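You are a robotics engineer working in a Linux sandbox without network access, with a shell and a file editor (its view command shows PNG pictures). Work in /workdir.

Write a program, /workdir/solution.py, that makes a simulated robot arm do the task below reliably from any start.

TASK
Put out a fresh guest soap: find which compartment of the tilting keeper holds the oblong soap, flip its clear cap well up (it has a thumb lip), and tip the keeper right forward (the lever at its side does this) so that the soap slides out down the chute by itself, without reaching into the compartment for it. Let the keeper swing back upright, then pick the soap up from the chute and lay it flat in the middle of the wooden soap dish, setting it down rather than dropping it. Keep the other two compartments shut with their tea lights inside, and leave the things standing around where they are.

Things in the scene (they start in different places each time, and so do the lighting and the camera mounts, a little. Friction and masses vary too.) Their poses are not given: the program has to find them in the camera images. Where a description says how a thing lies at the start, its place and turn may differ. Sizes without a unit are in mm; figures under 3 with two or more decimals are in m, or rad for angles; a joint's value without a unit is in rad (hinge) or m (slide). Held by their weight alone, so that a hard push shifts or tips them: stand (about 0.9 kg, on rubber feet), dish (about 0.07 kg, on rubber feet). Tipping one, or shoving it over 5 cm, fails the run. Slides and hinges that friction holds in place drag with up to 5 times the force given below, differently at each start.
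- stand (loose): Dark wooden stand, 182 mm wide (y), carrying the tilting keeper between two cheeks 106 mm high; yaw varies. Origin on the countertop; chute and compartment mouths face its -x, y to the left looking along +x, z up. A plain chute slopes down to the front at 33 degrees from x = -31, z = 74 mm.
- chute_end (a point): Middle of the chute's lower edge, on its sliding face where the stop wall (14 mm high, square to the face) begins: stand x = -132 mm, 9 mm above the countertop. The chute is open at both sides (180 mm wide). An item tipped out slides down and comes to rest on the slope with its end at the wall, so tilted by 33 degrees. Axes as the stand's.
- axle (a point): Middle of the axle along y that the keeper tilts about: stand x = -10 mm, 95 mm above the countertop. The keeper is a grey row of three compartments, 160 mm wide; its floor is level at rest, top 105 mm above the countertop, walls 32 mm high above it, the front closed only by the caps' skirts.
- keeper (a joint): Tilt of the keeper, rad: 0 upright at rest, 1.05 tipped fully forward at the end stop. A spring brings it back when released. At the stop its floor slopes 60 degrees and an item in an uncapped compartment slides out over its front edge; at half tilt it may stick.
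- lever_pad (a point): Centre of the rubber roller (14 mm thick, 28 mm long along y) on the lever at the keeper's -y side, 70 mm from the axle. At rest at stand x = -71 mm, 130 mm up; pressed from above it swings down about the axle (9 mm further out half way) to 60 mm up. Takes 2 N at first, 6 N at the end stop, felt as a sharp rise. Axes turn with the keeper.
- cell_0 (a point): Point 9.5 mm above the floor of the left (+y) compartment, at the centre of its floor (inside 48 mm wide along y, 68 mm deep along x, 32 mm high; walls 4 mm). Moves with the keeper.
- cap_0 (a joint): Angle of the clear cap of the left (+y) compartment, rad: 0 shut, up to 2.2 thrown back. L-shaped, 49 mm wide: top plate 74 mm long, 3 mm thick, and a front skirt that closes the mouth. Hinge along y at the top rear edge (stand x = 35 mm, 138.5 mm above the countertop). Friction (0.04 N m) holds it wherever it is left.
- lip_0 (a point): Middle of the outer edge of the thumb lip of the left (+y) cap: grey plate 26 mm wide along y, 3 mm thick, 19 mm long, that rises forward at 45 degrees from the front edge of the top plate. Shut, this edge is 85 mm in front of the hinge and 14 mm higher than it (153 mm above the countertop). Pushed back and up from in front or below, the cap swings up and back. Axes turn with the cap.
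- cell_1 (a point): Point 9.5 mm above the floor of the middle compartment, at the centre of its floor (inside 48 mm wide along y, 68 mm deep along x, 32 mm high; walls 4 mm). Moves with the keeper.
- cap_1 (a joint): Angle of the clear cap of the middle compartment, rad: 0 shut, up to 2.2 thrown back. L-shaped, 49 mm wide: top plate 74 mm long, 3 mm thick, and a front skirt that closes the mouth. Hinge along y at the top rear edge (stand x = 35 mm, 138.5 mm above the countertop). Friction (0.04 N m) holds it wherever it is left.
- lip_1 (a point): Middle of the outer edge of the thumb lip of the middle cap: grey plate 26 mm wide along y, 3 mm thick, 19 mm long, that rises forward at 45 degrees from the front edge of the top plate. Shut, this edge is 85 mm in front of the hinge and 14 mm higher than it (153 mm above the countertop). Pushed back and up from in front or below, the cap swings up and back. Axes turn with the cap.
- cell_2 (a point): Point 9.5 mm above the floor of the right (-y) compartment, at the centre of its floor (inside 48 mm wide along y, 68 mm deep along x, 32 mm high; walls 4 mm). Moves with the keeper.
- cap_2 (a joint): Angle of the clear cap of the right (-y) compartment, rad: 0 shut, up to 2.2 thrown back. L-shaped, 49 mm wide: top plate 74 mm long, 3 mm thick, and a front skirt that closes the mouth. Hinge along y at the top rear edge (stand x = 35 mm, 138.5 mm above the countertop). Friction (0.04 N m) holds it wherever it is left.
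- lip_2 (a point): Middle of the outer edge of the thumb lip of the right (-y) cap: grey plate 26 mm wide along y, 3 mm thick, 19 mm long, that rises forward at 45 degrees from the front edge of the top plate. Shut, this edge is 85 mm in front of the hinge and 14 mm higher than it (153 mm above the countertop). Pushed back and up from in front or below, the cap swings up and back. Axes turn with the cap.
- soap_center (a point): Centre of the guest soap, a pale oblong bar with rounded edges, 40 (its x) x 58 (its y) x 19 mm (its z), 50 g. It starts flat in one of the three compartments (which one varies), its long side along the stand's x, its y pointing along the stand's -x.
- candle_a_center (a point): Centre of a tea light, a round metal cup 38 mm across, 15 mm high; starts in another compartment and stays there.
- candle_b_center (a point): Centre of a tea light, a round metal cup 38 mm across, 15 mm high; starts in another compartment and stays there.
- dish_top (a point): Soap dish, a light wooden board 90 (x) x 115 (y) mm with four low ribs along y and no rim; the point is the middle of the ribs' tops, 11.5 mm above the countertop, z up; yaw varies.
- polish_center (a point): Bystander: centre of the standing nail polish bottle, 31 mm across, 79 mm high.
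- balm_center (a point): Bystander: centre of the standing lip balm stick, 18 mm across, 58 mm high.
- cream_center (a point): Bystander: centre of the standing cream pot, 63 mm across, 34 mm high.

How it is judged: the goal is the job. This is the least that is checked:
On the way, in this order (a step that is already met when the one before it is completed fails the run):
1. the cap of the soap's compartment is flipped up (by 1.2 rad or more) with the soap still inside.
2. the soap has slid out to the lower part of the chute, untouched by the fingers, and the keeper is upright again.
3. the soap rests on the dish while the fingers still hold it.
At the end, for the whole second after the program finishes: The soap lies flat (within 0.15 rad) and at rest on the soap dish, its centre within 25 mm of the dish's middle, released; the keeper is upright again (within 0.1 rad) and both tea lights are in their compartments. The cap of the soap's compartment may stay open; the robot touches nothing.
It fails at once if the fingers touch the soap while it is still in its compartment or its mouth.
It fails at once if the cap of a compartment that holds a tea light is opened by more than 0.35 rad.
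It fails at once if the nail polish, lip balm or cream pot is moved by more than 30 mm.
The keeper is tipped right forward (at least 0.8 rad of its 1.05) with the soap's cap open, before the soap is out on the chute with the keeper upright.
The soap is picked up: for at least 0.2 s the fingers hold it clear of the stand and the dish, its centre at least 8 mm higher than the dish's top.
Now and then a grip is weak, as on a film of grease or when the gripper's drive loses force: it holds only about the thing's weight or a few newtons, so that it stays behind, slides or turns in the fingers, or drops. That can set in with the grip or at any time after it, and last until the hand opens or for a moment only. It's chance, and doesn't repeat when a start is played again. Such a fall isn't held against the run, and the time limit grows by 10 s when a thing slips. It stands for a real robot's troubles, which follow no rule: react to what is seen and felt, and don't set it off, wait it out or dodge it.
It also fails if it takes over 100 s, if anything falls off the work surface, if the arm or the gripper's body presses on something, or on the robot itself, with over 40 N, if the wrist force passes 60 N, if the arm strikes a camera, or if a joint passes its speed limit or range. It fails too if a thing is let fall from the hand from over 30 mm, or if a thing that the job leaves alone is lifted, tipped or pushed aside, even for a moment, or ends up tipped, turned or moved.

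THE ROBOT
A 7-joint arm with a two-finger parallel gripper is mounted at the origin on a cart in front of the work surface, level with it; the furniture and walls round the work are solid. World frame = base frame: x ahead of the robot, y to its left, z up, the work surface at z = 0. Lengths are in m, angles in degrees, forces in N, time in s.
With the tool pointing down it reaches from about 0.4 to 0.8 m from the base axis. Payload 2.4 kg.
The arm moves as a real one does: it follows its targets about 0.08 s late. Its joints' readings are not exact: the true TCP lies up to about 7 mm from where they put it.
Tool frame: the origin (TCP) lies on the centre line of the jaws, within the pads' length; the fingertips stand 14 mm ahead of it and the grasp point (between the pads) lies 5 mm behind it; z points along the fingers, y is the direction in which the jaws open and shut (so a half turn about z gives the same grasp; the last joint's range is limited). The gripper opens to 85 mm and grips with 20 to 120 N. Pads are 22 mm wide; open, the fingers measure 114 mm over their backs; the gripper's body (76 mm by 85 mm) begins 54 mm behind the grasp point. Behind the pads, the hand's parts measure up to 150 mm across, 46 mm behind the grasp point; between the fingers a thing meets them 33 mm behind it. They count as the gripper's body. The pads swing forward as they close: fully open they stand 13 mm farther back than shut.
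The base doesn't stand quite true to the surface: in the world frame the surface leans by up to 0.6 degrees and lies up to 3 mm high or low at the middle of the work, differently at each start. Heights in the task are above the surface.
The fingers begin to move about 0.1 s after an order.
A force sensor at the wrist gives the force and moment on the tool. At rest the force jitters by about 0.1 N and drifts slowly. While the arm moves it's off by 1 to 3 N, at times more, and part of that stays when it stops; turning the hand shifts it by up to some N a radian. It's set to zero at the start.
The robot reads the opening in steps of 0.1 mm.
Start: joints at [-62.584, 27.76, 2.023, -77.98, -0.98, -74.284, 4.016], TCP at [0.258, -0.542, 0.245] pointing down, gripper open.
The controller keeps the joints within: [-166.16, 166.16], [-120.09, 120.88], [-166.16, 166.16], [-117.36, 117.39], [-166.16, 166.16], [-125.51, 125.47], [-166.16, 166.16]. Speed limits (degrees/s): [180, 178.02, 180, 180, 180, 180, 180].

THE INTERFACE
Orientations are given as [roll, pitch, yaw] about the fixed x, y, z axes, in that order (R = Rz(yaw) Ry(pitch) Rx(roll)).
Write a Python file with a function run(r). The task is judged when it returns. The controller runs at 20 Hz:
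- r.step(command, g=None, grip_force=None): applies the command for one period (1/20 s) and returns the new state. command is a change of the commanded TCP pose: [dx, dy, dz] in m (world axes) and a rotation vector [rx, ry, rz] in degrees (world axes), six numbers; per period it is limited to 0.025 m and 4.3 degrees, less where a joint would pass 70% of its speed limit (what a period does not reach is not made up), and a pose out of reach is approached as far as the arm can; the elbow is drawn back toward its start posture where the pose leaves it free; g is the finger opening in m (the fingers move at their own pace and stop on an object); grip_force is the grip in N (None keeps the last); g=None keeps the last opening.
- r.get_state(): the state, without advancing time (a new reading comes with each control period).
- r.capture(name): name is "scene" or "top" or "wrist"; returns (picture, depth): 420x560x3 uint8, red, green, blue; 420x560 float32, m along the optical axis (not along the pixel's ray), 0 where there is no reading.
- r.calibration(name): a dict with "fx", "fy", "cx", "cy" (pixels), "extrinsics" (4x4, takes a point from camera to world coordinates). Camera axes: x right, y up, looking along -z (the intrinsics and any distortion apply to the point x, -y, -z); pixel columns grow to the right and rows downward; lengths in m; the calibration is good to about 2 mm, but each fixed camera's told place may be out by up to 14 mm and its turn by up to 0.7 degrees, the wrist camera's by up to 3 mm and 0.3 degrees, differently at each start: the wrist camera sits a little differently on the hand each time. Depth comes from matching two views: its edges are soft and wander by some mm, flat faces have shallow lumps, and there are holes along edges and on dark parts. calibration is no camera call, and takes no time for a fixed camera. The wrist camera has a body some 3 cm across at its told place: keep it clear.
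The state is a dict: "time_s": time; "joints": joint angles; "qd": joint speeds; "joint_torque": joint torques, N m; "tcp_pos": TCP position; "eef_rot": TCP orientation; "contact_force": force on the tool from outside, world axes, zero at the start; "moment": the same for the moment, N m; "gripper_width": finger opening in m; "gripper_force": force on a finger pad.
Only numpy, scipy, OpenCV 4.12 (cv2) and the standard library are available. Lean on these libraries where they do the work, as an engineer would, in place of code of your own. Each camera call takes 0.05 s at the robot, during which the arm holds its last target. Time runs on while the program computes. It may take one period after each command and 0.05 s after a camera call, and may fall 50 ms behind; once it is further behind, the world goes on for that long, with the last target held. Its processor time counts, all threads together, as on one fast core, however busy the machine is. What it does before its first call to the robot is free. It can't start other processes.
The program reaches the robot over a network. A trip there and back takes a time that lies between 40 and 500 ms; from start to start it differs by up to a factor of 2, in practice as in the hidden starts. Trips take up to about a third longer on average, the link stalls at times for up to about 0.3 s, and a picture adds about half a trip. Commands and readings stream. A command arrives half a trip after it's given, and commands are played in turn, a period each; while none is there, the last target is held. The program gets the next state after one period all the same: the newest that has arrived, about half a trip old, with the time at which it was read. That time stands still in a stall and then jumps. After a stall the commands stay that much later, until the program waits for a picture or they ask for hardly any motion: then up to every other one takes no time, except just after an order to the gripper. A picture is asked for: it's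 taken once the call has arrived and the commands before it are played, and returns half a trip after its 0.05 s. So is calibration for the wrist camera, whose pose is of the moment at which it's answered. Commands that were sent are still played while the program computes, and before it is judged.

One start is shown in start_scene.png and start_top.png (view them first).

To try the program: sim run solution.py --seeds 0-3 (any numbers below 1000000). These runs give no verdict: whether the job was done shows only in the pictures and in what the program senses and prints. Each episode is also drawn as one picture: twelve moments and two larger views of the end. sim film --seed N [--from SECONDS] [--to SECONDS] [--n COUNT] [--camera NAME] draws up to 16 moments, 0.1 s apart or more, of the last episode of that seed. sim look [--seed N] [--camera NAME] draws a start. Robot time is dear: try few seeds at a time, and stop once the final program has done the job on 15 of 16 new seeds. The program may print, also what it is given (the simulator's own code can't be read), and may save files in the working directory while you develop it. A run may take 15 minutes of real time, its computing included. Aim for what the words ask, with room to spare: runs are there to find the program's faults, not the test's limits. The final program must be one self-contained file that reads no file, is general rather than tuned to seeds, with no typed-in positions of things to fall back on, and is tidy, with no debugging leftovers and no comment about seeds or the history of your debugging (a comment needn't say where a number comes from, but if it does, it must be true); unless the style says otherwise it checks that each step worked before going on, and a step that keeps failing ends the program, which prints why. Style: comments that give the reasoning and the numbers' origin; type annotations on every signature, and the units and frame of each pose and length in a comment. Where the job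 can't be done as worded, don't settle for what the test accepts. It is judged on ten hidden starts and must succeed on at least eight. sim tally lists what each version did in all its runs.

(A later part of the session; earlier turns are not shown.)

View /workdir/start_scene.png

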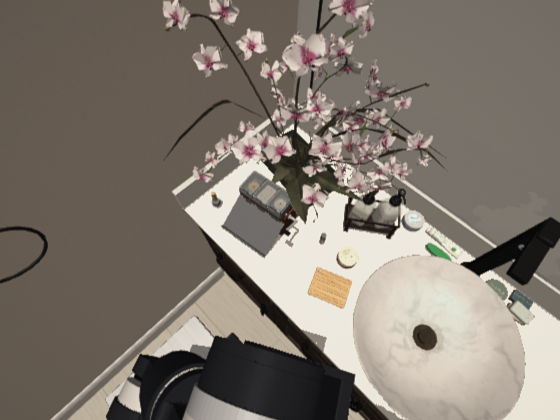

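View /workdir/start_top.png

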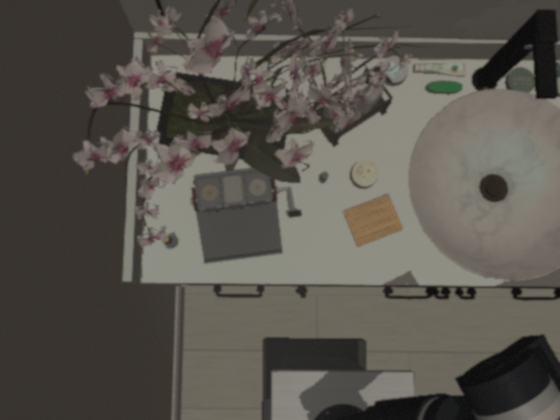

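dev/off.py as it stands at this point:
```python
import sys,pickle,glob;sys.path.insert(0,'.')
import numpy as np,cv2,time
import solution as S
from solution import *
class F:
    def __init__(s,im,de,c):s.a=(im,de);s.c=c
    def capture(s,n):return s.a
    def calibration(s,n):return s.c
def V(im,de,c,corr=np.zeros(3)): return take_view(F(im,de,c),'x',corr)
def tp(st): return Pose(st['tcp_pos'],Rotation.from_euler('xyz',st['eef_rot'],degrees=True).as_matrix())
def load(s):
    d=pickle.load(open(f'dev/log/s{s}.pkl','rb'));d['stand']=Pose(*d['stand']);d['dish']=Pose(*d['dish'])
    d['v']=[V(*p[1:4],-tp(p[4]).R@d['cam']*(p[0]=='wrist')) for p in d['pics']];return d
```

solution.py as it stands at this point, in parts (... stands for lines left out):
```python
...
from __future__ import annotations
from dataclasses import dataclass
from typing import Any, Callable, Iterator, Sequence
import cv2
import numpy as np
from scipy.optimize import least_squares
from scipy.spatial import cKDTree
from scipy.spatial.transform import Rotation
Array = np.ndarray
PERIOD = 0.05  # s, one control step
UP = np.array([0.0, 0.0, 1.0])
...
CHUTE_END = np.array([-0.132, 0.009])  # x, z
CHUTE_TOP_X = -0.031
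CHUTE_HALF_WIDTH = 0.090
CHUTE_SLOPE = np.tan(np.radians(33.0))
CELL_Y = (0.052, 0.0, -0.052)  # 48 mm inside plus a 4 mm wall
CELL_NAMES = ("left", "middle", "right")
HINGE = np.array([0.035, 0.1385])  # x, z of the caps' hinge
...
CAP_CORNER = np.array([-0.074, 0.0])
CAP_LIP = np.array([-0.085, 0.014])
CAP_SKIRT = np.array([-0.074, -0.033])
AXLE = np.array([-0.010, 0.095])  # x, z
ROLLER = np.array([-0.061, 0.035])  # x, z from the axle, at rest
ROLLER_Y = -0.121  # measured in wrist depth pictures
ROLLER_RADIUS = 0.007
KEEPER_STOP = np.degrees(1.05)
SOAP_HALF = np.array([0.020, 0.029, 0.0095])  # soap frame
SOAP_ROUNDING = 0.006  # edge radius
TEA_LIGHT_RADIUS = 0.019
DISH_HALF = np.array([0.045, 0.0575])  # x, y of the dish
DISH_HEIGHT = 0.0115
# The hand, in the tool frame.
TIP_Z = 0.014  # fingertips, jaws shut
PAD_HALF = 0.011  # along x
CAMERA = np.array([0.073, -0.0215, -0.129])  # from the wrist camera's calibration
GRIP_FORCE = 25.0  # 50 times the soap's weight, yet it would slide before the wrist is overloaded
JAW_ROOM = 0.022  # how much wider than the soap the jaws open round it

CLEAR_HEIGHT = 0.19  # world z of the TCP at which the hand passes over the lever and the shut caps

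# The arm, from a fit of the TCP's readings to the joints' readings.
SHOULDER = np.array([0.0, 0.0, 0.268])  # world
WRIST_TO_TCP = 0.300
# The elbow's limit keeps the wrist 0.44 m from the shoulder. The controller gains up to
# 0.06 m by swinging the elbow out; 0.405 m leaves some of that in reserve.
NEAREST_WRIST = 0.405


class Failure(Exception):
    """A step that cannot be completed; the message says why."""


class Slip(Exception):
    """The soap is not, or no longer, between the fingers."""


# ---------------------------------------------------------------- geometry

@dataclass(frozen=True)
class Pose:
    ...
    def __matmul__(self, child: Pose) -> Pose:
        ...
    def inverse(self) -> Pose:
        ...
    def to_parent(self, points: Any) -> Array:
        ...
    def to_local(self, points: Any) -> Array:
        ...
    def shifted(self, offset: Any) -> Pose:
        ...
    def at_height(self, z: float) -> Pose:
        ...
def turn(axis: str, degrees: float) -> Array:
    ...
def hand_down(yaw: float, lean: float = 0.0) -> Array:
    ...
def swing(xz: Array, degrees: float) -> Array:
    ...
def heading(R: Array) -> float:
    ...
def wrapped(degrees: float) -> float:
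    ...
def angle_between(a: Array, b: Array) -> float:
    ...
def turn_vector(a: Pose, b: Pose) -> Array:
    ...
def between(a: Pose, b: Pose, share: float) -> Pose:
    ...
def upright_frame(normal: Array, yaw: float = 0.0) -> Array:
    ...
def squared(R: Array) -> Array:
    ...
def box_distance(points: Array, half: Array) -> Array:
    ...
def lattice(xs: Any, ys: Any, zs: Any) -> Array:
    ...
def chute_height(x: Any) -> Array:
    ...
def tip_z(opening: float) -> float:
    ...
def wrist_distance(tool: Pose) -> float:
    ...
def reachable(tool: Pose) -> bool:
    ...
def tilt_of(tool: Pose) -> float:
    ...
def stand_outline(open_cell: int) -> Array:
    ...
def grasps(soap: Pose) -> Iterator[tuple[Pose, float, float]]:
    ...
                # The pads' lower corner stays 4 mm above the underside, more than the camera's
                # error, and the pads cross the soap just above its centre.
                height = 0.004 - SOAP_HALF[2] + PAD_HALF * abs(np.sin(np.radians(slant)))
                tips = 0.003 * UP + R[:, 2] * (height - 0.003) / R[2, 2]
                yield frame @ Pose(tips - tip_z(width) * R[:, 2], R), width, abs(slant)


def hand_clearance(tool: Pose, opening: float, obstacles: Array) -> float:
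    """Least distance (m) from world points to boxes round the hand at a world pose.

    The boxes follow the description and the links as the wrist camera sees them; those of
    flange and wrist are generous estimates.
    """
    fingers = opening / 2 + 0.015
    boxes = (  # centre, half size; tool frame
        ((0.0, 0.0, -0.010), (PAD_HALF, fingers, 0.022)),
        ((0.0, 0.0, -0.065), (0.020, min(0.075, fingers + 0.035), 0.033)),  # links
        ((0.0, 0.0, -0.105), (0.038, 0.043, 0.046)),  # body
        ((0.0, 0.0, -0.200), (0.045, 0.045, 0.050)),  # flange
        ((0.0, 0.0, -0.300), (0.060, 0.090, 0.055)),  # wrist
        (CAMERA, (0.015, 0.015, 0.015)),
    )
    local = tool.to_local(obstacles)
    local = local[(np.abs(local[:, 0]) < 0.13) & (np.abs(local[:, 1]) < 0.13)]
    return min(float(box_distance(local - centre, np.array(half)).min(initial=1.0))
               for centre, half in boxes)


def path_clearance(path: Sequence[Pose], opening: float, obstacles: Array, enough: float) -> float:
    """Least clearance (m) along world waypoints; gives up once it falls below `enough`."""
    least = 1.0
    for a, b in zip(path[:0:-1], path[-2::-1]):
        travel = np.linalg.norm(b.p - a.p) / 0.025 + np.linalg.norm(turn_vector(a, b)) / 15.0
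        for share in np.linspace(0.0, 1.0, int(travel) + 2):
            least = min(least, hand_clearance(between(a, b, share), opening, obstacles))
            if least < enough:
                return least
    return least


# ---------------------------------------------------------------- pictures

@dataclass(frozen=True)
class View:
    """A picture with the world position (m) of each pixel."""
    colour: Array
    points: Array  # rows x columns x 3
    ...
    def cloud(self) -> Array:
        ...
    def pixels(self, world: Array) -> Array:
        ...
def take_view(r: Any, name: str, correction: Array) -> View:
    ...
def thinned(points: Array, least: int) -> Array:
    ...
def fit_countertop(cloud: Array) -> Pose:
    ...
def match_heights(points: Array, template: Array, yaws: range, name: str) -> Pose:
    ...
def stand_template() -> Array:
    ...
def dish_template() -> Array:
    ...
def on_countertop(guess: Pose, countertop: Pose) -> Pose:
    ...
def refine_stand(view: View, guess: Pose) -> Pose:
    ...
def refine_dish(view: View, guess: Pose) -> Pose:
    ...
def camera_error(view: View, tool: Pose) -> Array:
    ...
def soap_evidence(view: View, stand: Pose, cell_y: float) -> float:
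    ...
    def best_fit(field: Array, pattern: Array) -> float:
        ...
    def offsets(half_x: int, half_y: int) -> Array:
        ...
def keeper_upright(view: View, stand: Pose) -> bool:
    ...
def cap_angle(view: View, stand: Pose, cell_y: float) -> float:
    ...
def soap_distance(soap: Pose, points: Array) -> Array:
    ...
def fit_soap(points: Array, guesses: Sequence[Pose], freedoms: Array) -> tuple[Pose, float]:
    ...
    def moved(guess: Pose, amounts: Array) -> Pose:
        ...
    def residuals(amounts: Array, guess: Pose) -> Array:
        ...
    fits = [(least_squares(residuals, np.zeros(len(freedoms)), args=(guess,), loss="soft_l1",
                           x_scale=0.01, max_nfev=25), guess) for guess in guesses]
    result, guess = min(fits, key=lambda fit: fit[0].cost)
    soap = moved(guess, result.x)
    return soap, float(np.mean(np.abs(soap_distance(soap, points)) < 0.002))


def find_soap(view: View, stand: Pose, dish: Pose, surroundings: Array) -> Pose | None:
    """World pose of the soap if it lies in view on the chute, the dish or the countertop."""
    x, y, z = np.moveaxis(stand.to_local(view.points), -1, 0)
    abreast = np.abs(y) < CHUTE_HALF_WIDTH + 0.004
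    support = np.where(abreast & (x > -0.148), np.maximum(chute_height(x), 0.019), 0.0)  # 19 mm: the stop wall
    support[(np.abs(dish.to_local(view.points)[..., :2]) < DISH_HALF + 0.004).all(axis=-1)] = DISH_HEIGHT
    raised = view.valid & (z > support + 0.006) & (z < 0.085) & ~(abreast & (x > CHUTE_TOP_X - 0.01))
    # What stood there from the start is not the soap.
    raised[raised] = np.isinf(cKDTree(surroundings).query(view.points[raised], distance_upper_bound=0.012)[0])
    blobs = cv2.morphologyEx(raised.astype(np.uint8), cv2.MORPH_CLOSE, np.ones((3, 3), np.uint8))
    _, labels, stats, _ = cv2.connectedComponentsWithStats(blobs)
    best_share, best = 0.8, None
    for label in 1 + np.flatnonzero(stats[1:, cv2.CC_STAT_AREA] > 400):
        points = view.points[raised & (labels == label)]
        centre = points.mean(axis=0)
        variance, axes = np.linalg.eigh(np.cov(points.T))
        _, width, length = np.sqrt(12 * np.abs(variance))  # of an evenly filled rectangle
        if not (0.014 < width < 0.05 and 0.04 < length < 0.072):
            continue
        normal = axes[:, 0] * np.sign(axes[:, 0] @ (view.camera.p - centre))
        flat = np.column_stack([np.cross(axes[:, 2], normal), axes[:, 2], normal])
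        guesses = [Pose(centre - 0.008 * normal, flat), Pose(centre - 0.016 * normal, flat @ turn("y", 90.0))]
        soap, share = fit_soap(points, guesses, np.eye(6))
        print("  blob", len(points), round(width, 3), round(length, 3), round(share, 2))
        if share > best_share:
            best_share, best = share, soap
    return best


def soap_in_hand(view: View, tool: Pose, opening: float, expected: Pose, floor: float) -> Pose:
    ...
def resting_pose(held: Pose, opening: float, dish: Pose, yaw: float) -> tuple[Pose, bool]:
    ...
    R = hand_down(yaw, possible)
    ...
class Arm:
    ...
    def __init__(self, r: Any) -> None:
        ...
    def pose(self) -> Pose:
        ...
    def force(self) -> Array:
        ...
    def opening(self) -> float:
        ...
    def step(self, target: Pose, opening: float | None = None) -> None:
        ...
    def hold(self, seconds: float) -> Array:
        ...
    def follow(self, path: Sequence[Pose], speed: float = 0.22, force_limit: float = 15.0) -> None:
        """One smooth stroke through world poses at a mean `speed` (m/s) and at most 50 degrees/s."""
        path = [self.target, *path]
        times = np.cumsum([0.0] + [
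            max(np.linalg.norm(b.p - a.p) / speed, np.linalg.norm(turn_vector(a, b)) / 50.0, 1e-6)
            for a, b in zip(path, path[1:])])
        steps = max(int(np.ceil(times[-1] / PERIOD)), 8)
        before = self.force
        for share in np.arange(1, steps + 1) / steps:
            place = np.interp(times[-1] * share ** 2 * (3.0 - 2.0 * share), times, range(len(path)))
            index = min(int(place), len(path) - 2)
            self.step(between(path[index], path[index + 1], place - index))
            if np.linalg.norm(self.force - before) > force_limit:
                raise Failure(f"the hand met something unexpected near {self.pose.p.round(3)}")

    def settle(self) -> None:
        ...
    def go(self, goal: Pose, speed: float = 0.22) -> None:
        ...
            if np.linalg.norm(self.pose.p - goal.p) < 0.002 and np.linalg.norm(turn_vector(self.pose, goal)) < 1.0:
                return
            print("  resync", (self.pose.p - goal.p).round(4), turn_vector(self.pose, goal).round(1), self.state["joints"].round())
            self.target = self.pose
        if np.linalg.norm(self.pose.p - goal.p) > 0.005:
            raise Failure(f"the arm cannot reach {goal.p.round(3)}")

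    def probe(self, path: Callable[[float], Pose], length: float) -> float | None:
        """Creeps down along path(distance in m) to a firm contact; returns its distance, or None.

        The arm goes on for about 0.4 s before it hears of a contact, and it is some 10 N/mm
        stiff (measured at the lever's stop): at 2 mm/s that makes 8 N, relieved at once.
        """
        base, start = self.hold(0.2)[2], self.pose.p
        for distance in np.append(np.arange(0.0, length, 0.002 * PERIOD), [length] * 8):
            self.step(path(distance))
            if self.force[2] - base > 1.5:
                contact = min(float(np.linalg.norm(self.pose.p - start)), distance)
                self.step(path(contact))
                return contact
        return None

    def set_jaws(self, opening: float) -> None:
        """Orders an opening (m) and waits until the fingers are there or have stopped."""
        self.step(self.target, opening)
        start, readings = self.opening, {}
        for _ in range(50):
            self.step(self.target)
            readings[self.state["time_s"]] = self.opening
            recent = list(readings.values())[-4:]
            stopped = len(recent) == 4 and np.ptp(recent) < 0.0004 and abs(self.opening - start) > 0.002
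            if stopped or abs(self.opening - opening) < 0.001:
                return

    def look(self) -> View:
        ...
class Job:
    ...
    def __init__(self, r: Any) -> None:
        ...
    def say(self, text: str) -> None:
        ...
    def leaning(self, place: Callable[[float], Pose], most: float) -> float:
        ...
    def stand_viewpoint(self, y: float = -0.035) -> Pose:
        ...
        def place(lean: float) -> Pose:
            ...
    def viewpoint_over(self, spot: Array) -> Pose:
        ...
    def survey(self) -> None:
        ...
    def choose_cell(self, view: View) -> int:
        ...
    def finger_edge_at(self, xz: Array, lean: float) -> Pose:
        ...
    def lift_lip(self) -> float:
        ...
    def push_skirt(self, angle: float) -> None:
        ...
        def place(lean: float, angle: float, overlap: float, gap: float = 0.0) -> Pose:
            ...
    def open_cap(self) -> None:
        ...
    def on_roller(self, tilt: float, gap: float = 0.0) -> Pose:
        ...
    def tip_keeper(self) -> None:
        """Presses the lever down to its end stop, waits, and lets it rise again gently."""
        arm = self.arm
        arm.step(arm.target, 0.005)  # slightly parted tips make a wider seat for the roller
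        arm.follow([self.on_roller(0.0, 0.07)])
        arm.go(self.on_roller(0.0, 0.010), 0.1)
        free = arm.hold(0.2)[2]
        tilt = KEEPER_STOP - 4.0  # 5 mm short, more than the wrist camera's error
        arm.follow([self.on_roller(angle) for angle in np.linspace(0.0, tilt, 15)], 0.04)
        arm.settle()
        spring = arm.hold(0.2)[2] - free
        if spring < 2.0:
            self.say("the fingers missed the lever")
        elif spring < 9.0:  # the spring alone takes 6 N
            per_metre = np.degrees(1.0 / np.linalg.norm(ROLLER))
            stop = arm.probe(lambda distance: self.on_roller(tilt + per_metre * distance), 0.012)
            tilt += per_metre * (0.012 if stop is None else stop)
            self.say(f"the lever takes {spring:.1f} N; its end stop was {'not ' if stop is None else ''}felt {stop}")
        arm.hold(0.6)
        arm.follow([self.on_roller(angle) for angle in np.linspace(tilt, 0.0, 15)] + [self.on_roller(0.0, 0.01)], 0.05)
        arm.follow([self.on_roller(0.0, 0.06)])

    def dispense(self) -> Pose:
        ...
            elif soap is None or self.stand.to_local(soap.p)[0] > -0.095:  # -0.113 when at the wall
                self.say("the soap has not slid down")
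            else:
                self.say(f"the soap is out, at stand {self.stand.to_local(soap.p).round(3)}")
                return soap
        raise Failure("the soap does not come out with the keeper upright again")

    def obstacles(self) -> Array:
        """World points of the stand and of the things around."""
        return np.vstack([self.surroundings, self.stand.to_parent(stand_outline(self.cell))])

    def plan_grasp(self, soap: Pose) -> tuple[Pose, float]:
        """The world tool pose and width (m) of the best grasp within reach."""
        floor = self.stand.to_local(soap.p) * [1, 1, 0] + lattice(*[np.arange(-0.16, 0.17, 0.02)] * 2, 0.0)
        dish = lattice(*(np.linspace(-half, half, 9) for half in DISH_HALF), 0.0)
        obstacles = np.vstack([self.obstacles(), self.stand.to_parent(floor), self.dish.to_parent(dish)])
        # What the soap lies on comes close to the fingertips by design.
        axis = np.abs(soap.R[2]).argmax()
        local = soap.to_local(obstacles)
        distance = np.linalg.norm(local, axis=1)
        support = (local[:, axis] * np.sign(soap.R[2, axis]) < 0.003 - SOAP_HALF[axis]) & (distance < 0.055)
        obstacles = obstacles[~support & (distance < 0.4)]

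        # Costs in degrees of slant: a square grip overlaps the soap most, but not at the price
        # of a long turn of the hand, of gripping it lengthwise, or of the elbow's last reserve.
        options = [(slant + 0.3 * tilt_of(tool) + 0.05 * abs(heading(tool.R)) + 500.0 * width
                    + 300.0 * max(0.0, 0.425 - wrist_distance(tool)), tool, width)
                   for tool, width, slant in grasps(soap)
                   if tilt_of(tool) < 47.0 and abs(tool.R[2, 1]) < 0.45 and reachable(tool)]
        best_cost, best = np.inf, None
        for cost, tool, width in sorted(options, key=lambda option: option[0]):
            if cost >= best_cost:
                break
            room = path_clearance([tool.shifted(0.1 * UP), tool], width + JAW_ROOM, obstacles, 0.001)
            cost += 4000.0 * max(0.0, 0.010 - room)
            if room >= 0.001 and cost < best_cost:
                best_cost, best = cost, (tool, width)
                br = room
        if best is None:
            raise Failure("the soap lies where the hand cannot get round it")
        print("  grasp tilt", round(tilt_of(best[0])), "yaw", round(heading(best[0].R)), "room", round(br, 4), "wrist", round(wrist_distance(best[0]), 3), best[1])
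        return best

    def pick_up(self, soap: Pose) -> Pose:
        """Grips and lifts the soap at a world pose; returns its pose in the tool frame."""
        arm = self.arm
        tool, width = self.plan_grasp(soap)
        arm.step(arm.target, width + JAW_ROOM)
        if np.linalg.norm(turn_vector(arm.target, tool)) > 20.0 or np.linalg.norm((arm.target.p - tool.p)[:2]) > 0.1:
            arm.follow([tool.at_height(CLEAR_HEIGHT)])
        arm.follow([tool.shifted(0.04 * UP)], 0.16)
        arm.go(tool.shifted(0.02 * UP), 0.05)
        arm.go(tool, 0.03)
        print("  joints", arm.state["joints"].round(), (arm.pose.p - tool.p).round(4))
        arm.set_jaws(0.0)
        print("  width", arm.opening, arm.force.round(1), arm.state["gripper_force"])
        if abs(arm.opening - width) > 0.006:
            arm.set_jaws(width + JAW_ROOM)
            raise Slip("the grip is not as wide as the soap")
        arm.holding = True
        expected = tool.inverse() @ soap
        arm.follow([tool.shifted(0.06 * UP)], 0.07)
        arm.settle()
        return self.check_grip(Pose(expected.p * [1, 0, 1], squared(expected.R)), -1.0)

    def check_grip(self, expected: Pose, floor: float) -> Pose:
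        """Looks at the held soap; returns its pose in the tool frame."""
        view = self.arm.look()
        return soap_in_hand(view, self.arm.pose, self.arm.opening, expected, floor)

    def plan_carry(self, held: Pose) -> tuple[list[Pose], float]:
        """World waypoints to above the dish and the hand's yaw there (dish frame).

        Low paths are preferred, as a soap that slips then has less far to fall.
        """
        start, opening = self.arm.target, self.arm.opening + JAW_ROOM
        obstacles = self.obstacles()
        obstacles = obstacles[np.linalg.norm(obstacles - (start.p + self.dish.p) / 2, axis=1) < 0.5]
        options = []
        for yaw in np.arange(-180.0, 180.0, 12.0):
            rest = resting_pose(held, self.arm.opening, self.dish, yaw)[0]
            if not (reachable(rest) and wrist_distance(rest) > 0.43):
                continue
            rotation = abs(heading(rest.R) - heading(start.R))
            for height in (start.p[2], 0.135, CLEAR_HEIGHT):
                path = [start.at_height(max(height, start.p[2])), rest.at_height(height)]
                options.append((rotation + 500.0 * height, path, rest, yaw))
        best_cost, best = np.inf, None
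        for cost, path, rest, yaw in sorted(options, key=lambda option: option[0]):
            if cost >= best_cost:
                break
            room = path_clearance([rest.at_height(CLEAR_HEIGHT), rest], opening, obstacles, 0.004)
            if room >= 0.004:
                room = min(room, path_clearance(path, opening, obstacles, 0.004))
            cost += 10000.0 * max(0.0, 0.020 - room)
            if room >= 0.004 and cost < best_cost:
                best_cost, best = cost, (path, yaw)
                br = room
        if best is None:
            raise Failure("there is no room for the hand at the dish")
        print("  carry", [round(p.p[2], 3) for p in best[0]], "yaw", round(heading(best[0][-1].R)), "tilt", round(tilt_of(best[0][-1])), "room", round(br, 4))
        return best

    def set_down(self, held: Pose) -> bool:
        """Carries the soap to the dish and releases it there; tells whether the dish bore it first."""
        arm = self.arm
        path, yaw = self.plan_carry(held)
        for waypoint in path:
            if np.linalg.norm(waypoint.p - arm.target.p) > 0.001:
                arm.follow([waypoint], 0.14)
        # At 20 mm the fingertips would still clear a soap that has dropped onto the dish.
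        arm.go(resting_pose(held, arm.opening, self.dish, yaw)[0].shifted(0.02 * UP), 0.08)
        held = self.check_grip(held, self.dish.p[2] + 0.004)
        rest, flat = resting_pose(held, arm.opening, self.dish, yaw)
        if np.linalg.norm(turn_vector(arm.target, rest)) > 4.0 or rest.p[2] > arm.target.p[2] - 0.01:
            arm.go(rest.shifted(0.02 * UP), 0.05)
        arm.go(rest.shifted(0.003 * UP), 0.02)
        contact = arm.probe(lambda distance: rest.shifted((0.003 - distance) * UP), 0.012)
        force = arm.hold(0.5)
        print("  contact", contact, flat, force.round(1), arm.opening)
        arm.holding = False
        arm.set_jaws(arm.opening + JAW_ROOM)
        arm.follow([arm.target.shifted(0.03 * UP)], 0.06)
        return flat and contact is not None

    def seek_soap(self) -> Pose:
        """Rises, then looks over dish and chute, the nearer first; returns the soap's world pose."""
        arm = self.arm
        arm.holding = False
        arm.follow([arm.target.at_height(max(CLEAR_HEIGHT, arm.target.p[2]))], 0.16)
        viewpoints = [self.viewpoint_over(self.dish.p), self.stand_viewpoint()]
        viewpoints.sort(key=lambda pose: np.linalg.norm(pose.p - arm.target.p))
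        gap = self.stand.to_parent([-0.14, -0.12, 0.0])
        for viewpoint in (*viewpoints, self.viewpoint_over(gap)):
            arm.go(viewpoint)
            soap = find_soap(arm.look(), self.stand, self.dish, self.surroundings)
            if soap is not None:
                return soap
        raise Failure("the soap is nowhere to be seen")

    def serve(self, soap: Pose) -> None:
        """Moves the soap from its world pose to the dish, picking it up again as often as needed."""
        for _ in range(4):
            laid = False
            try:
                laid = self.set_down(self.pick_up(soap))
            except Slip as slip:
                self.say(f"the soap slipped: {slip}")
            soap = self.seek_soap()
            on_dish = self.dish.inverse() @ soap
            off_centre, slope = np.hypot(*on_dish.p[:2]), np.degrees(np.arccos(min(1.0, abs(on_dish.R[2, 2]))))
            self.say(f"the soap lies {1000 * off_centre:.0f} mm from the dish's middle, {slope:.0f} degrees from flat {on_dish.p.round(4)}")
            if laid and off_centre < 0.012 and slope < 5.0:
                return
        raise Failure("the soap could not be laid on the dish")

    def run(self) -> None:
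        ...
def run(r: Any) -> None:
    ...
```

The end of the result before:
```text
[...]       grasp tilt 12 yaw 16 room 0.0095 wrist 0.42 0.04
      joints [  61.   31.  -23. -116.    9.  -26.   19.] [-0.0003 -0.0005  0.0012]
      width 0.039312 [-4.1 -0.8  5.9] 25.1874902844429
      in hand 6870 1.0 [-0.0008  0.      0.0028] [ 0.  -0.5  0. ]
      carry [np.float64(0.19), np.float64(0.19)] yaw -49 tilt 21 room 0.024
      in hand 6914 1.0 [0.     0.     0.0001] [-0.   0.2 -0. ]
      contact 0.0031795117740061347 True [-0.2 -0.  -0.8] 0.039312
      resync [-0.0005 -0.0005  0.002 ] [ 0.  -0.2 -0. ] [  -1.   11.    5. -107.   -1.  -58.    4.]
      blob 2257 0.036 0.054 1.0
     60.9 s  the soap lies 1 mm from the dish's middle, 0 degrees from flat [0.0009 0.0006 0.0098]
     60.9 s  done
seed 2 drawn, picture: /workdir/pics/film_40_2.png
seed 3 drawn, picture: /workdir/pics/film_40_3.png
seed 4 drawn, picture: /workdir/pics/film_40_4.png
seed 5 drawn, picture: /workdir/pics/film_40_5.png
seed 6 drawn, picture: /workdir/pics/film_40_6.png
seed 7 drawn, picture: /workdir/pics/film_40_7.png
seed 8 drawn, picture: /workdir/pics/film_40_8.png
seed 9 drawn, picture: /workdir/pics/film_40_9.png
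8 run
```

```bash
cd /workdir; cat > dev/t6.py <<'E'
from off import *
for s in (3,5,9):
    d=load(s);L=d['log'];k=[i for i,l in enumerate(L) if l[2] is not None][-1]
    print(s,[(round(l[0]['time_s'],1),round(float((l[0]['tcp_pos'][2]-d['dish'].p[2])*1000),1),round(float(l[0]['contact_force'][2]),1)) for l in L[k-60:k+14:3]])
orig=S.fit_soap
def f(p,g,fr):
    o=orig(p,g,fr);print('   at',d['stand'].to_local(p.mean(0)).round(3),p.mean(0).round(3),o[1]);return o
S.fit_soap=f
for s in(4,6):
    d=load(s);v=[v for v,p in zip(d['v'],d['pics']) if p[4]['time_s']>27][0];find_soap(v,d['stand'],d['dish'],d['sur'])
d=load(9);print([(round(l[0]['time_s'],2),round(l[0]['gripper_width'],4),round(float(l[0]['tcp_pos'][2]),3),round(l[0]['gripper_force'],1)) for l in d['log'] if 36<l[0]['time_s']<38.2][::2])
E
python3 dev/t6.py; sim film --seed 6 --from 38 --to 58 --n 12 --camera top
```

```text
3 [(41.3, 35.9, 0.0), (41.5, 31.3, -0.2), (41.6, 26.5, -0.3), (41.8, 24.2, -0.4), (42.0, 23.5, -0.1), (42.1, 23.3, -0.3), (42.2, 23.8, -0.3), (42.4, 24.0, -0.5), (42.5, 23.8, -0.3), (42.7, 23.5, -0.2), (42.9, 23.2, -0.5), (43.0, 22.9, -0.3), (43.1, 22.6, -0.3), (43.3, 22.3, -0.3), (43.4, 22.0, -0.3), (43.6, 21.7, -0.3), (43.8, 21.6, 2.0), (43.9, 21.5, 4.5), (44.0, 21.6, 3.7), (44.2, 22.2, -0.4), (44.4, 22.1, -0.4), (44.5, 22.2, -0.4), (44.6, 22.3, -0.2), (44.8, 22.4, 0.2), (44.9, 22.5, 0.0)]
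5 [(42.5, 22.7, -0.5), (42.7, 22.6, -0.4), (42.8, 22.4, -0.4), (43.0, 22.4, -0.4), (43.1, 22.5, -0.2), (43.3, 22.3, -0.6), (43.4, 22.1, -0.4), (43.5, 21.9, -0.4), (43.7, 21.7, -0.4), (43.9, 21.5, -0.4), (44.0, 21.3, -0.4), (44.1, 21.1, -0.4), (44.3, 20.4, -0.2), (44.5, 20.0, -0.4), (44.6, 19.7, -0.1), (44.8, 19.4, -0.4), (44.9, 19.1, 2.7), (45.1, 19.0, 5.1), (45.2, 19.0, 9.2), (45.3, 19.0, 10.6), (45.5, 19.0, 11.7), (45.6, 19.0, 10.8), (45.8, 19.0, 11.1), (46.0, 18.7, 0.4), (46.1, 18.5, 0.2)]
9 [(52.8, 24.4, -0.8), (53.0, 24.9, -1.0), (53.1, 25.1, -0.8), (53.2, 24.9, -1.0), (53.4, 24.6, -1.0), (53.6, 24.2, -1.0), (53.7, 24.0, -1.1), (53.9, 23.6, -0.8), (54.0, 23.4, -0.9), (54.2, 23.0, -0.8), (54.3, 22.8, -0.6), (54.5, 22.5, -0.7), (54.6, 22.2, -0.7), (54.8, 21.8, -0.9), (54.9, 21.6, -0.7), (55.1, 21.2, -0.8), (55.2, 21.1, 0.8), (55.4, 21.0, 3.9), (55.5, 21.0, 7.0), (55.7, 21.7, -0.7), (55.8, 21.8, -0.9), (56.0, 21.8, -0.8), (56.1, 21.9, -1.0), (56.3, 22.0, -0.3), (56.4, 22.0, -0.3)]
   at [ 0.084 -0.29   0.015] [ 0.636 -0.031  0.013] 0.7782178217821782
  blob 505 0.02 0.055 0.78
   at [-0.111  0.047  0.044] [0.409 0.284 0.045] 0.9975369458128078
  blob 2027 0.037 0.059 1.0
   at [-0.111 -0.005  0.044] [0.411 0.234 0.049] 0.9979879275653923
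  blob 1986 0.036 0.059 1.0
   at [-0.136  0.231  0.031] [0.344 0.461 0.037] 0.9977973568281938
  blob 454 0.015 0.058 1.0
[(36.04, 0.062, 0.045, 0.0), (36.14, 0.062, 0.043, 0.0), (36.23, 0.062, 0.043, 0.0), (36.34, 0.062, 0.043, 0.0), (36.44, 0.062, 0.043, 0.0), (36.45, 0.062, 0.043, 0.0), (36.64, 0.0525, 0.043, 0.0), (36.72, 0.0413, 0.043, 0.1), (36.83, 0.0393, 0.043, 25.2), (36.93, 0.0393, 0.043, 25.4), (37.02, 0.0399, 0.043, 4.0), (37.13, 0.0399, 0.043, 3.5), (37.23, 0.0399, 0.043, 3.5), (37.33, 0.0399, 0.044, 3.3), (37.44, 0.0399, 0.048, 2.5), (37.53, 0.0396, 0.055, 2.5), (37.62, 0.0276, 0.064, 0.0), (37.73, 0.0102, 0.075, 0.0), (37.83, 0.0001, 0.084, 0.0), (37.93, 0.0, 0.094, 0.0), (38.02, 0.0, 0.1, 0.0), (38.14, 0.0, 0.105, 0.0)]
picture: /workdir/pics/part_0_6.png
```

View /workdir/pics/part_0_6.png

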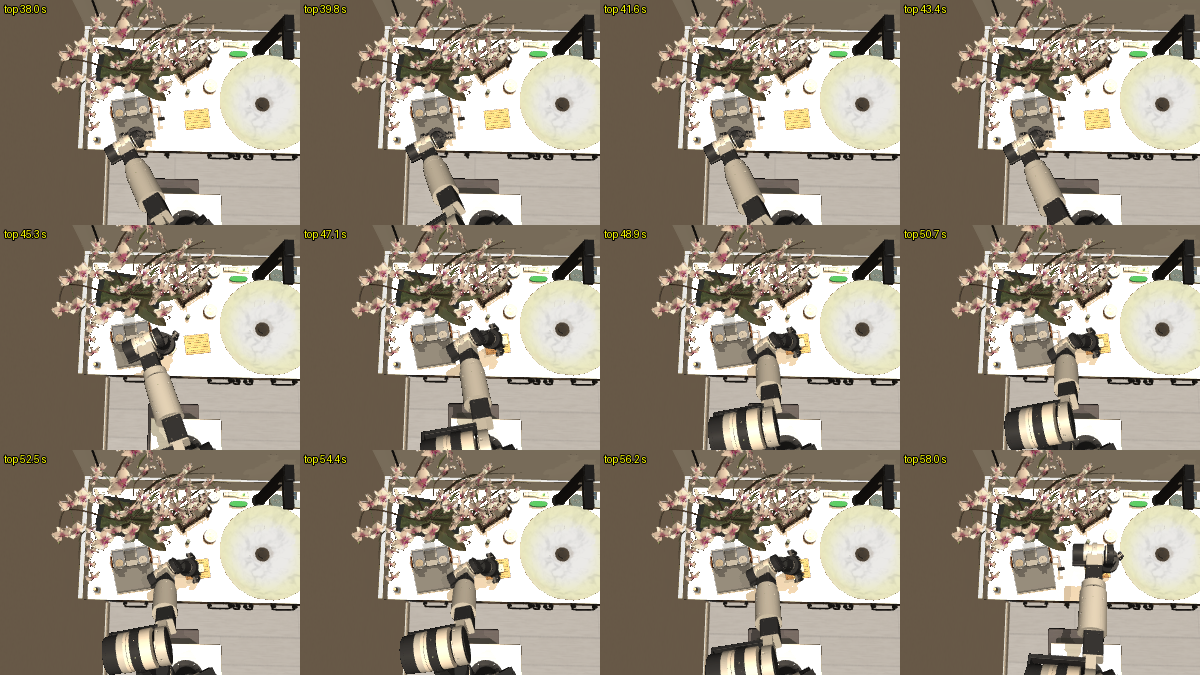

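```bash
cd /workdir; python3 - <<'E'
s=open('solution.py').read()
def rep(a,b):
    global s
    assert s.count(a)==1,a
    s=s.replace(a,b)
def span(a,b,new):
    global s
    i=s.index(a);j=s.index(b,i);s=s[:i]+new+s[j:]
rep('''class Slip(Exception):''','''class Blocked(Failure):
    """A move met a force that it should not have."""


class Slip(Exception):''')
rep("(0.060, 0.090, 0.055)),  # wrist","(0.085, 0.085, 0.055)),  # wrist")
rep("def hand_clearance(tool: Pose, opening: float, obstacles: Array)","def hand_clearance(tool: Pose, opening: float, obstacles: Array, loaded: bool)")
rep("    boxes = (  # centre","    boxes = [  # centre")
rep('''        (CAMERA, (0.015, 0.015, 0.015)),
    )
''','''        (CAMERA, (0.015, 0.015, 0.015)),
    ]
    if loaded:
        boxes.append(((0.0, 0.0, 0.008), (0.030, 0.020, 0.020)))  # the soap, at its usual slant
''')
rep("def path_clearance(path: Sequence[Pose], opening: float, obstacles: Array, enough: float)","def path_clearance(path: Sequence[Pose], opening: float, obstacles: Array, loaded: bool, enough: float)")
rep("opening, obstacles))\n            if least","opening, obstacles, loaded))\n            if least")
rep("width + JAW_ROOM, obstacles, 0.001)","width + JAW_ROOM, obstacles, False, 0.001)")
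rep('''def find_soap(''','''def share_seen(soap: Pose, view: View) -> float:
    """How much of the surface that a soap at this world pose would show the camera is there."""
    box = lattice(*(np.linspace(-half, half, count) for half, count in zip(SOAP_HALF, (9, 13, 5))))
    box = box[box_distance(box, SOAP_HALF) > -1e-6]
    core = np.clip(box, SOAP_ROUNDING - SOAP_HALF, SOAP_HALF - SOAP_ROUNDING)
    normals = (box - core) / np.linalg.norm(box - core, axis=1, keepdims=True)
    eye = soap.to_local(view.camera.p)
    facing = (core + SOAP_ROUNDING * normals)[normals @ eye > 0.6 * np.linalg.norm(eye)]
    local = soap.to_local(view.cloud)
    return float(np.mean(cKDTree(local[np.linalg.norm(local, axis=1) < 0.045]).query(facing)[0] < 0.003))


def find_soap(''')
rep("    best_share, best = 0.8, None\n    for label","    best_share, best = 0.7, None\n    for label")
rep('''        print("  blob", len(points), round(width, 3), round(length, 3), round(share, 2))
''','''        print("  blob", len(points), round(width, 3), round(length, 3), round(share, 2), round(share_seen(soap, view), 2))
        share *= share_seen(soap, view)
''')
rep("& (z < 0.085) & ~(abreast & (x > CHUTE_TOP_X - 0.01))","& (z < 0.085) & ~(abreast & (x > CHUTE_TOP_X - 0.01))\n    raised &= (y < 0.17) & (y > -0.42)  # between the far sides of the stand and the dish, with a margin")
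rep('''                raise Failure(f"the hand met something unexpected near {self.pose.p.round(3)}")''','''                self.step(self.pose)  # takes back what was ordered beyond the contact
                raise Blocked(f"the hand met something near {self.pose.p.round(3)}")''')
span("    def probe(","    def set_jaws",'''    def probe(self, path: Callable[[float], Pose], length: float) -> float | None:
        """Creeps down along path(distance in m) to a firm contact; returns how far it went, or None.

        The arm goes on for about 0.4 s before it hears of a contact, and it is some 10 N/mm
        stiff (measured at the lever's stop): at 2 mm/s that makes 8 N.
        """
        base = self.hold(0.2)[2]
        for distance in np.append(np.arange(0.0, length, 0.002 * PERIOD), [length] * 8):
            self.step(path(distance))
            if self.force[2] - base > 1.5:
                self.step(path(distance - 0.0002))  # eases the force, but keeps the contact
                return distance - 0.0002
        return None

''')
rep("tilt = KEEPER_STOP - 4.0  # 5 mm short, more than the wrist camera's error","tilt = KEEPER_STOP - 4.5  # 5.5 mm short, well over the wrist camera's error")
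rep('''        arm.go(tool, 0.03)
''','''        try:
            arm.go(tool, 0.02)
        except Blocked as blocked:
            raise Slip(f"the fingers did not get round it ({blocked})") from blocked
''')
span("    def plan_carry(","    def seek_soap",'''    def plan_carry(self, held: Pose) -> tuple[list[Pose], float]:
        """World waypoints to above the dish, and the hand's yaw there (dish frame).

        Low paths are preferred: a soap that slips from high up could bounce off the countertop.
        """
        start, opening = self.arm.target, self.arm.opening
        obstacles = self.obstacles()
        obstacles = obstacles[np.linalg.norm(obstacles - (start.p + self.dish.p) / 2, axis=1) < 0.5]

        def past_lever(lean: float) -> Pose:
            """Level with the soap's place on the chute, a hand's width beyond the roller."""
            return self.stand @ Pose(np.array([-0.118, ROLLER_Y - 0.065, CARRY_HEIGHT]), hand_down(0.0, lean))

        detours = [[], [past_lever(self.leaning(past_lever, 3.0))]]
        options = []
        for yaw in np.arange(-180.0, 180.0, 12.0):
            rest = resting_pose(held, opening, self.dish, yaw)[0]
            if not reachable(rest) or wrist_distance(rest) < 0.43:
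                continue
            for height in (CARRY_HEIGHT, 0.135, CLEAR_HEIGHT):
                for detour in detours:
                    path = [pose.at_height(height) for pose in (start, *detour, rest)]
                    # Costs in degrees of turning the hand.
                    cost = abs(heading(rest.R) - heading(start.R)) + 1500.0 * height + 15.0 * len(detour)
                    options.append((cost, path, rest, yaw))
        best_cost, best = np.inf, None
        for cost, path, rest, yaw in sorted(options, key=lambda option: option[0]):
            if cost >= best_cost:
                break
            room = path_clearance([rest.at_height(CLEAR_HEIGHT), rest], opening + JAW_ROOM, obstacles, True, 0.003)
            if room >= 0.003:
                room = min(room, path_clearance(path, opening, obstacles, True, 0.003))
            cost += 20000.0 * max(0.0, 0.016 - room)
            if room >= 0.003 and cost < best_cost:
                best_cost, best = cost, (path, yaw)
                br = room
        if best is None:
            raise Failure("there is no room for the hand at the dish")
        print("  carry", [float(round(p.p[2], 3)) for p in best[0]], "yaw", round(heading(best[0][-1].R)), "tilt", round(tilt_of(best[0][-1])), "room", round(br, 4))
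        return best

    def carry(self, held: Pose) -> tuple[Pose, bool]:
        """Brings the soap, `held` in the tool frame, to just above the dish; returns its resting_pose."""
        arm = self.arm
        for _ in range(2):
            path, yaw = self.plan_carry(held)
            for waypoint in path:
                if np.linalg.norm(waypoint.p - arm.target.p) > 0.001:
                    arm.follow([waypoint], 0.14)
            arm.go(resting_pose(held, arm.opening, self.dish, yaw)[0].shifted(HOVER * UP), 0.08)
            before, held = held, self.check_grip(held, self.dish.p[2] + 0.004)
            if np.linalg.norm(turn_vector(before, held)) < 8.0:
                break
            self.say("the soap has turned in the fingers")
        return resting_pose(held, arm.opening, self.dish, yaw)

    def set_down(self, rest: Pose) -> bool:
        """Lowers the soap to about this world tool pose and lets go; tells whether the dish bore it."""
        arm = self.arm
        arm.follow([rest.shifted(HOVER * UP)], 0.05)
        try:
            # Slowly, in case the soap drops now and the fingers come down on it.
            arm.follow([rest.shifted(0.003 * UP)], 0.008, 5.0)
            arm.settle()
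            borne = arm.probe(lambda distance: rest.shifted((0.003 - distance) * UP), 0.012) is not None
        except Blocked:
            borne = True
        force = arm.hold(0.5)
        print("  contact", borne, force.round(1), arm.opening, (arm.target.p - rest.p).round(4))
        arm.holding = False
        arm.set_jaws(arm.opening + JAW_ROOM)
        arm.follow([arm.target.shifted(0.03 * UP)], 0.06)
        return borne

''')
rep('''                laid = self.set_down(self.pick_up(soap))
''','''                rest, flat = self.carry(self.pick_up(soap))
                laid = self.set_down(rest) and flat
''')
rep("        arm.follow([tool.shifted(0.06 * UP)], 0.07)","        arm.follow([tool.at_height(max(CARRY_HEIGHT, tool.p[2] + 0.04))], 0.07)")
rep('''CLEAR_HEIGHT = 0.19  # world z of the TCP at which the hand passes over the lever and the shut caps
''','''CLEAR_HEIGHT = 0.19  # world z of the TCP at which the hand passes over the lever and the shut caps
CARRY_HEIGHT = 0.10  # world z of the TCP at which the hand's body, though not the fingers, clears the lever
HOVER = 0.020  # this far above its resting place, the fingertips clear a soap that has dropped on the dish
''')
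open('solution.py','w').write(s)
E
cat > dev/t7.py <<'E'
from off import *
class A: pass
for s in map(int,sys.argv[1:]):
    d=load(s);j=Job.__new__(Job);j.arm=A();j.stand=d['stand'];j.dish=d['dish'];j.surroundings=d['sur'];j.cell=d['cell']
    print(s,j.stand.to_local(j.dish.p).round(3))
    for v in d['v'][4:5]:
        t=time.time();soap=find_soap(v,j.stand,j.dish,j.surroundings);t1=time.time()
        tool,w=j.plan_grasp(soap);t2=time.time();j.arm.target=tool.at_height(.1);j.arm.opening=.0393
        j.plan_carry(tool.inverse()@soap);print('  t',round(t1-t,2),round(t2-t1,2),round(time.time()-t2,2))
E
python3 dev/t7.py 0 1 2 3 4 5 6 7 8 9
```

```text
0 [-0.137 -0.231  0.013]
  blob 1991 0.037 0.059 1.0 1.0
  grasp tilt 15 yaw 13 room 0.0104 wrist 0.427 0.04
  carry [0.135, 0.135] yaw -26 tilt 19 room 0.0146
  t 0.2 0.05 0.51
1 [-0.147 -0.213  0.012]
  blob 2006 0.037 0.059 1.0 1.0
  grasp tilt 9 yaw 12 room 0.0107 wrist 0.416 0.04
  carry [0.135, 0.135] yaw -25 tilt 25 room 0.0154
  t 0.14 0.06 0.35
2 [-0.01  -0.24   0.012]
  blob 2004 0.037 0.059 1.0 1.0
  grasp tilt 9 yaw 2 room 0.0101 wrist 0.414 0.04
  carry [0.19, 0.19] yaw -62 tilt 25 room 0.0178
  t 0.19 0.08 1.09
3 [-0.102 -0.229  0.012]
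  blob 1988 0.037 0.059 1.0 1.0
  grasp tilt 7 yaw 13 room 0.0093 wrist 0.422 0.04
  carry [0.19, 0.19] yaw -40 tilt 27 room 0.0151
  t 0.16 0.07 0.69
4 [-0.067 -0.22   0.012]
  blob 505 0.02 0.055 0.78 0.33
  blob 2027 0.037 0.059 1.0 1.0
  grasp tilt 17 yaw 2 room 0.012 wrist 0.423 0.04
  carry [0.1, 0.1, 0.1] yaw 108 tilt 15 room 0.0132
  t 0.28 0.05 0.85
5 [-0.216 -0.245  0.012]
  blob 2040 0.037 0.059 1.0 1.0
  grasp tilt 12 yaw 20 room 0.0102 wrist 0.432 0.04
  carry [0.1, 0.1] yaw 24 tilt 21 room 0.0163
  t 0.15 0.06 0.04
6 [-0.081 -0.292  0.012]
  blob 1986 0.036 0.059 1.0 1.0
  grasp tilt 8 yaw 5 room 0.0101 wrist 0.432 0.04
  carry [0.1, 0.1, 0.1] yaw 92 tilt 24 room 0.0156
  t 0.13 0.04 0.31
7 [-0.12  -0.293  0.011]
  blob 1960 0.036 0.059 1.0 1.0
  grasp tilt 12 yaw 9 room 0.0139 wrist 0.432 0.04
  carry [0.1, 0.1, 0.1] yaw -30 tilt 22 room 0.0111
  t 0.15 0.05 0.91
8 [-0.141 -0.232  0.011]
  blob 841 0.031 0.044 0.99 0.37
  blob 1949 0.036 0.059 1.0 1.0
  grasp tilt 12 yaw 17 room 0.0102 wrist 0.419 0.04
  carry [0.1, 0.1, 0.1] yaw 96 tilt 21 room 0.0128
  t 0.39 0.07 1.1
9 [-0.053 -0.212  0.011]
  blob 1977 0.037 0.058 1.0 1.0
  grasp tilt 12 yaw 15 room 0.0095 wrist 0.42 0.04
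  carry [0.19, 0.19, 0.19] yaw -49 tilt 21 room 0.0279
  t 0.18 0.07 1.02
```

```bash
cd /workdir; python3 - <<'E'
s=open('solution.py').read()
def rep(a,b):
    global s
    assert s.count(a)==1,a
    s=s.replace(a,b)
def span(a,b,new):
    global s
    i=s.index(a);j=s.index(b,i);s=s[:i]+new+s[j:]
span("def hand_clearance(","# ---------------------------------------------------------------- pictures",'''def balls(centres: Array, radius: float = 0.0) -> Array:
    """Obstacles as rows of world x, y, z and a radius (m) that stands for their uncertainty."""
    return np.column_stack([centres, np.full(len(centres), radius)])


def hand_clearance(tool: Pose, opening: float, loaded: bool, obstacles: Array) -> float:
    """Least distance (m) from the obstacle balls to boxes round the hand at a world pose.

    The boxes follow the description and the links as the wrist camera sees them; those of
    flange and wrist are estimates.
    """
    fingers = opening / 2 + 0.015
    boxes = [  # centre, half size; tool frame
        ((0.0, 0.0, -0.010), (PAD_HALF, fingers, 0.022)),
        ((0.0, 0.0, -0.065), (0.020, min(0.075, fingers + 0.035), 0.033)),  # links
        ((0.0, 0.0, -0.105), (0.038, 0.043, 0.046)),  # body
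        ((0.0, 0.0, -0.200), (0.045, 0.045, 0.050)),  # flange
        ((0.0, 0.0, -0.300), (0.085, 0.085, 0.055)),  # wrist
        (CAMERA, (0.015, 0.015, 0.015)),
    ]
    if loaded:
        boxes.append(((0.0, 0.0, 0.008), (0.029, 0.020, 0.018)))  # the soap, at its usual slant
    local = tool.to_local(obstacles[:, :3])
    near = (np.abs(local[:, 0]) < 0.11) & (np.abs(local[:, 1]) < 0.11)
    local, radii = local[near], obstacles[near, 3]
    return min(float((box_distance(local - centre, np.array(half)) - radii).min(initial=1.0))
               for centre, half in boxes)


def poses_along(path: Sequence[Pose]) -> Iterator[Pose]:
    """Poses along waypoints, no more than 20 mm and 12 degrees apart."""
    for a, b in zip(path, path[1:]):
        steps = max(np.linalg.norm(b.p - a.p) / 0.020, np.linalg.norm(turn_vector(a, b)) / 12.0)
        for share in np.linspace(0.0, 1.0, int(steps) + 2):
            yield between(a, b, share)


@dataclass(frozen=True)
class Option:
    """One way to do a move."""
    cost: float
    paths: list[tuple[list[Pose], float]]  # world waypoints, with the jaws' opening (m) along them
    choice: Any


def best_option(options: Sequence[Option], loaded: bool, obstacles: Array, cost_per_mm: float) -> Option | None:
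    """The cheapest option that hits nothing, paying for each mm that its clearance is below 10."""
    wanted, best_cost, best = 0.010, np.inf, None
    for option in sorted(options, key=lambda option: option.cost):
        if option.cost >= best_cost:
            break
        needed = max(0.001, wanted - 0.001 * (best_cost - option.cost) / cost_per_mm)
        room = wanted
        for pose, opening in ((pose, opening) for path, opening in option.paths for pose in poses_along(path)):
            room = min(room, hand_clearance(pose, opening, loaded, obstacles))
            if room <= needed:
                break
        else:
            best_cost, best = option.cost + 1000.0 * cost_per_mm * (wanted - room), option
            br = room
    print("  room", best and round(br, 4))
    return best


''')
span("    def obstacles(","    def pick_up",'''    def obstacles(self) -> Array:
        """Balls on the stand, which is known well, and on the coarsely seen things around."""
        return np.vstack([balls(self.surroundings, 0.007), balls(self.stand.to_parent(stand_outline(self.cell)))])

    def plan_grasp(self, soap: Pose) -> tuple[Pose, float]:
        """The world tool pose and the width (m) of the best grasp of the soap at a world pose."""
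        floor = self.stand.to_local(soap.p) * [1, 1, 0] + lattice(*[np.arange(-0.16, 0.17, 0.02)] * 2, 0.0)
        dish = lattice(*(np.linspace(-half, half, 9) for half in DISH_HALF), 0.0)
        obstacles = np.vstack([self.obstacles(), balls(self.stand.to_parent(floor)), balls(self.dish.to_parent(dish))])
        # What the soap lies on comes close to the fingertips by design.
        axis = np.abs(soap.R[2]).argmax()
        local = soap.to_local(obstacles[:, :3])
        distance = np.linalg.norm(local, axis=1)
        support = (local[:, axis] * np.sign(soap.R[2, axis]) < 0.003 - SOAP_HALF[axis]) & (distance < 0.055)
        # Costs in degrees of slant: a square grip overlaps the soap most, but not at the price
        # of a long turn of the hand, of gripping it lengthwise, or of the elbow's last reserve.
        options = [Option(slant + 0.3 * tilt_of(tool) + 0.05 * abs(heading(tool.R)) + 500.0 * width
                          + 300.0 * max(0.0, 0.425 - wrist_distance(tool)),
                          [([tool, tool.at_height(CLEAR_HEIGHT)], width + JAW_ROOM)], (tool, width))
                   for tool, width, slant in grasps(soap)
                   if tilt_of(tool) < 47.0 and abs(tool.R[2, 1]) < 0.45 and reachable(tool)]
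        best = best_option(options, False, obstacles[~support & (distance < 0.55)], 4.0)
        if best is None:
            raise Failure("the soap lies where the hand cannot get round it")
        print("  grasp tilt", round(tilt_of(best.choice[0])), "yaw", round(heading(best.choice[0].R)), "wrist", round(wrist_distance(best.choice[0]), 3), best.choice[1])
        return best.choice

''')
span("    def plan_carry(","    def carry(",'''    def plan_carry(self, held: Pose) -> tuple[list[Pose], float]:
        """World waypoints to above the dish for the soap `held` in the tool frame, and the yaw there.

        Low paths are preferred: a soap that slips from high up could bounce off the countertop.
        """
        start, opening = self.arm.target, self.arm.opening
        # Detours go straight sideways from the soap's place on the chute until past the roller.
        detours = [[]] + [[self.stand @ Pose(np.array([-0.118, ROLLER_Y - beyond, 0.0]), hand_down(0.0))]
                          for beyond in (0.065, 0.11)]
        options = []
        for yaw in np.arange(-180.0, 180.0, 12.0):
            rest = resting_pose(held, opening, self.dish, yaw)[0]
            if not reachable(rest) or wrist_distance(rest) < 0.43:
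                continue
            release = ([rest, rest.at_height(CLEAR_HEIGHT)], opening + JAW_ROOM)
            for height in (CARRY_HEIGHT, 0.135, CLEAR_HEIGHT):
                for detour in detours:
                    path = [pose.at_height(height) for pose in (start, *detour, rest)]
                    # Costs in degrees of turning the hand.
                    cost = abs(heading(rest.R) - heading(start.R)) + 1000.0 * height + 15.0 * len(detour)
                    if all(reachable(pose) for pose in path[1:]):
                        options.append(Option(cost, [release, (path[::-1], opening)], (path, yaw)))
        obstacles = self.obstacles()
        nearby = np.linalg.norm(obstacles[:, :3] - (start.p + self.dish.p) / 2, axis=1) < 0.5
        best = best_option(options, True, obstacles[nearby], 25.0)
        if best is None:
            raise Failure("there is no room for the hand at the dish")
        print("  carry", [float(round(p.p[2], 3)) for p in best.choice[0]], "yaw", round(heading(best.choice[0][-1].R)), "tilt", round(tilt_of(best.choice[0][-1])))
        return best.choice

''')
open('solution.py','w').write(s)
E
python3 dev/t7.py 0 1 2 3 4 5 6 7 8 9 | grep -v blob
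```

```text
0 [-0.137 -0.231  0.013]
  room 0.01
  grasp tilt 15 yaw 13 wrist 0.427 0.04
  room 0.01
  carry [0.1, 0.1, 0.1] yaw -26 tilt 19
  t 0.27 0.05 0.15
1 [-0.147 -0.213  0.012]
  room 0.01
  grasp tilt 9 yaw 12 wrist 0.416 0.04
  room 0.01
  carry [0.1, 0.1, 0.1] yaw -25 tilt 25
  t 0.18 0.06 0.15
2 [-0.01  -0.24   0.012]
  room 0.01
  grasp tilt 9 yaw 2 wrist 0.414 0.04
  room 0.01
  carry [0.1, 0.1, 0.1] yaw -62 tilt 25
  t 0.18 0.09 0.2
3 [-0.102 -0.229  0.012]
  room 0.0093
  grasp tilt 7 yaw 13 wrist 0.422 0.04
  room 0.0081
  carry [0.1, 0.1, 0.1] yaw -40 tilt 27
  t 0.21 0.08 0.29
4 [-0.067 -0.22   0.012]
  room 0.01
  grasp tilt 17 yaw 2 wrist 0.423 0.04
  room 0.01
  carry [0.1, 0.1, 0.1] yaw -49 tilt 16
  t 0.39 0.07 0.17
5 [-0.216 -0.245  0.012]
  room 0.01
  grasp tilt 12 yaw 20 wrist 0.432 0.04
  room 0.01
  carry [0.1, 0.1] yaw 36 tilt 21
  t 0.18 0.07 0.09
6 [-0.081 -0.292  0.012]
  room 0.01
  grasp tilt 8 yaw 5 wrist 0.432 0.04
  room 0.01
  carry [0.1, 0.1, 0.1] yaw 92 tilt 24
  t 0.16 0.07 0.36
7 [-0.12  -0.293  0.011]
  room 0.01
  grasp tilt 12 yaw 9 wrist 0.432 0.04
  room 0.01
  carry [0.1, 0.1, 0.1] yaw -30 tilt 22
  t 0.19 0.07 0.15
8 [-0.141 -0.232  0.011]
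  room 0.01
  grasp tilt 12 yaw 17 wrist 0.419 0.04
  room 0.01
  carry [0.1, 0.1, 0.1] yaw -61 tilt 21
  t 0.29 0.06 0.38
9 [-0.053 -0.212  0.011]
  room 0.0095
  grasp tilt 12 yaw 15 wrist 0.42 0.04
  room 0.01
  carry [0.1, 0.1, 0.1] yaw -49 tilt 21
  t 0.18 0.08 0.27
```

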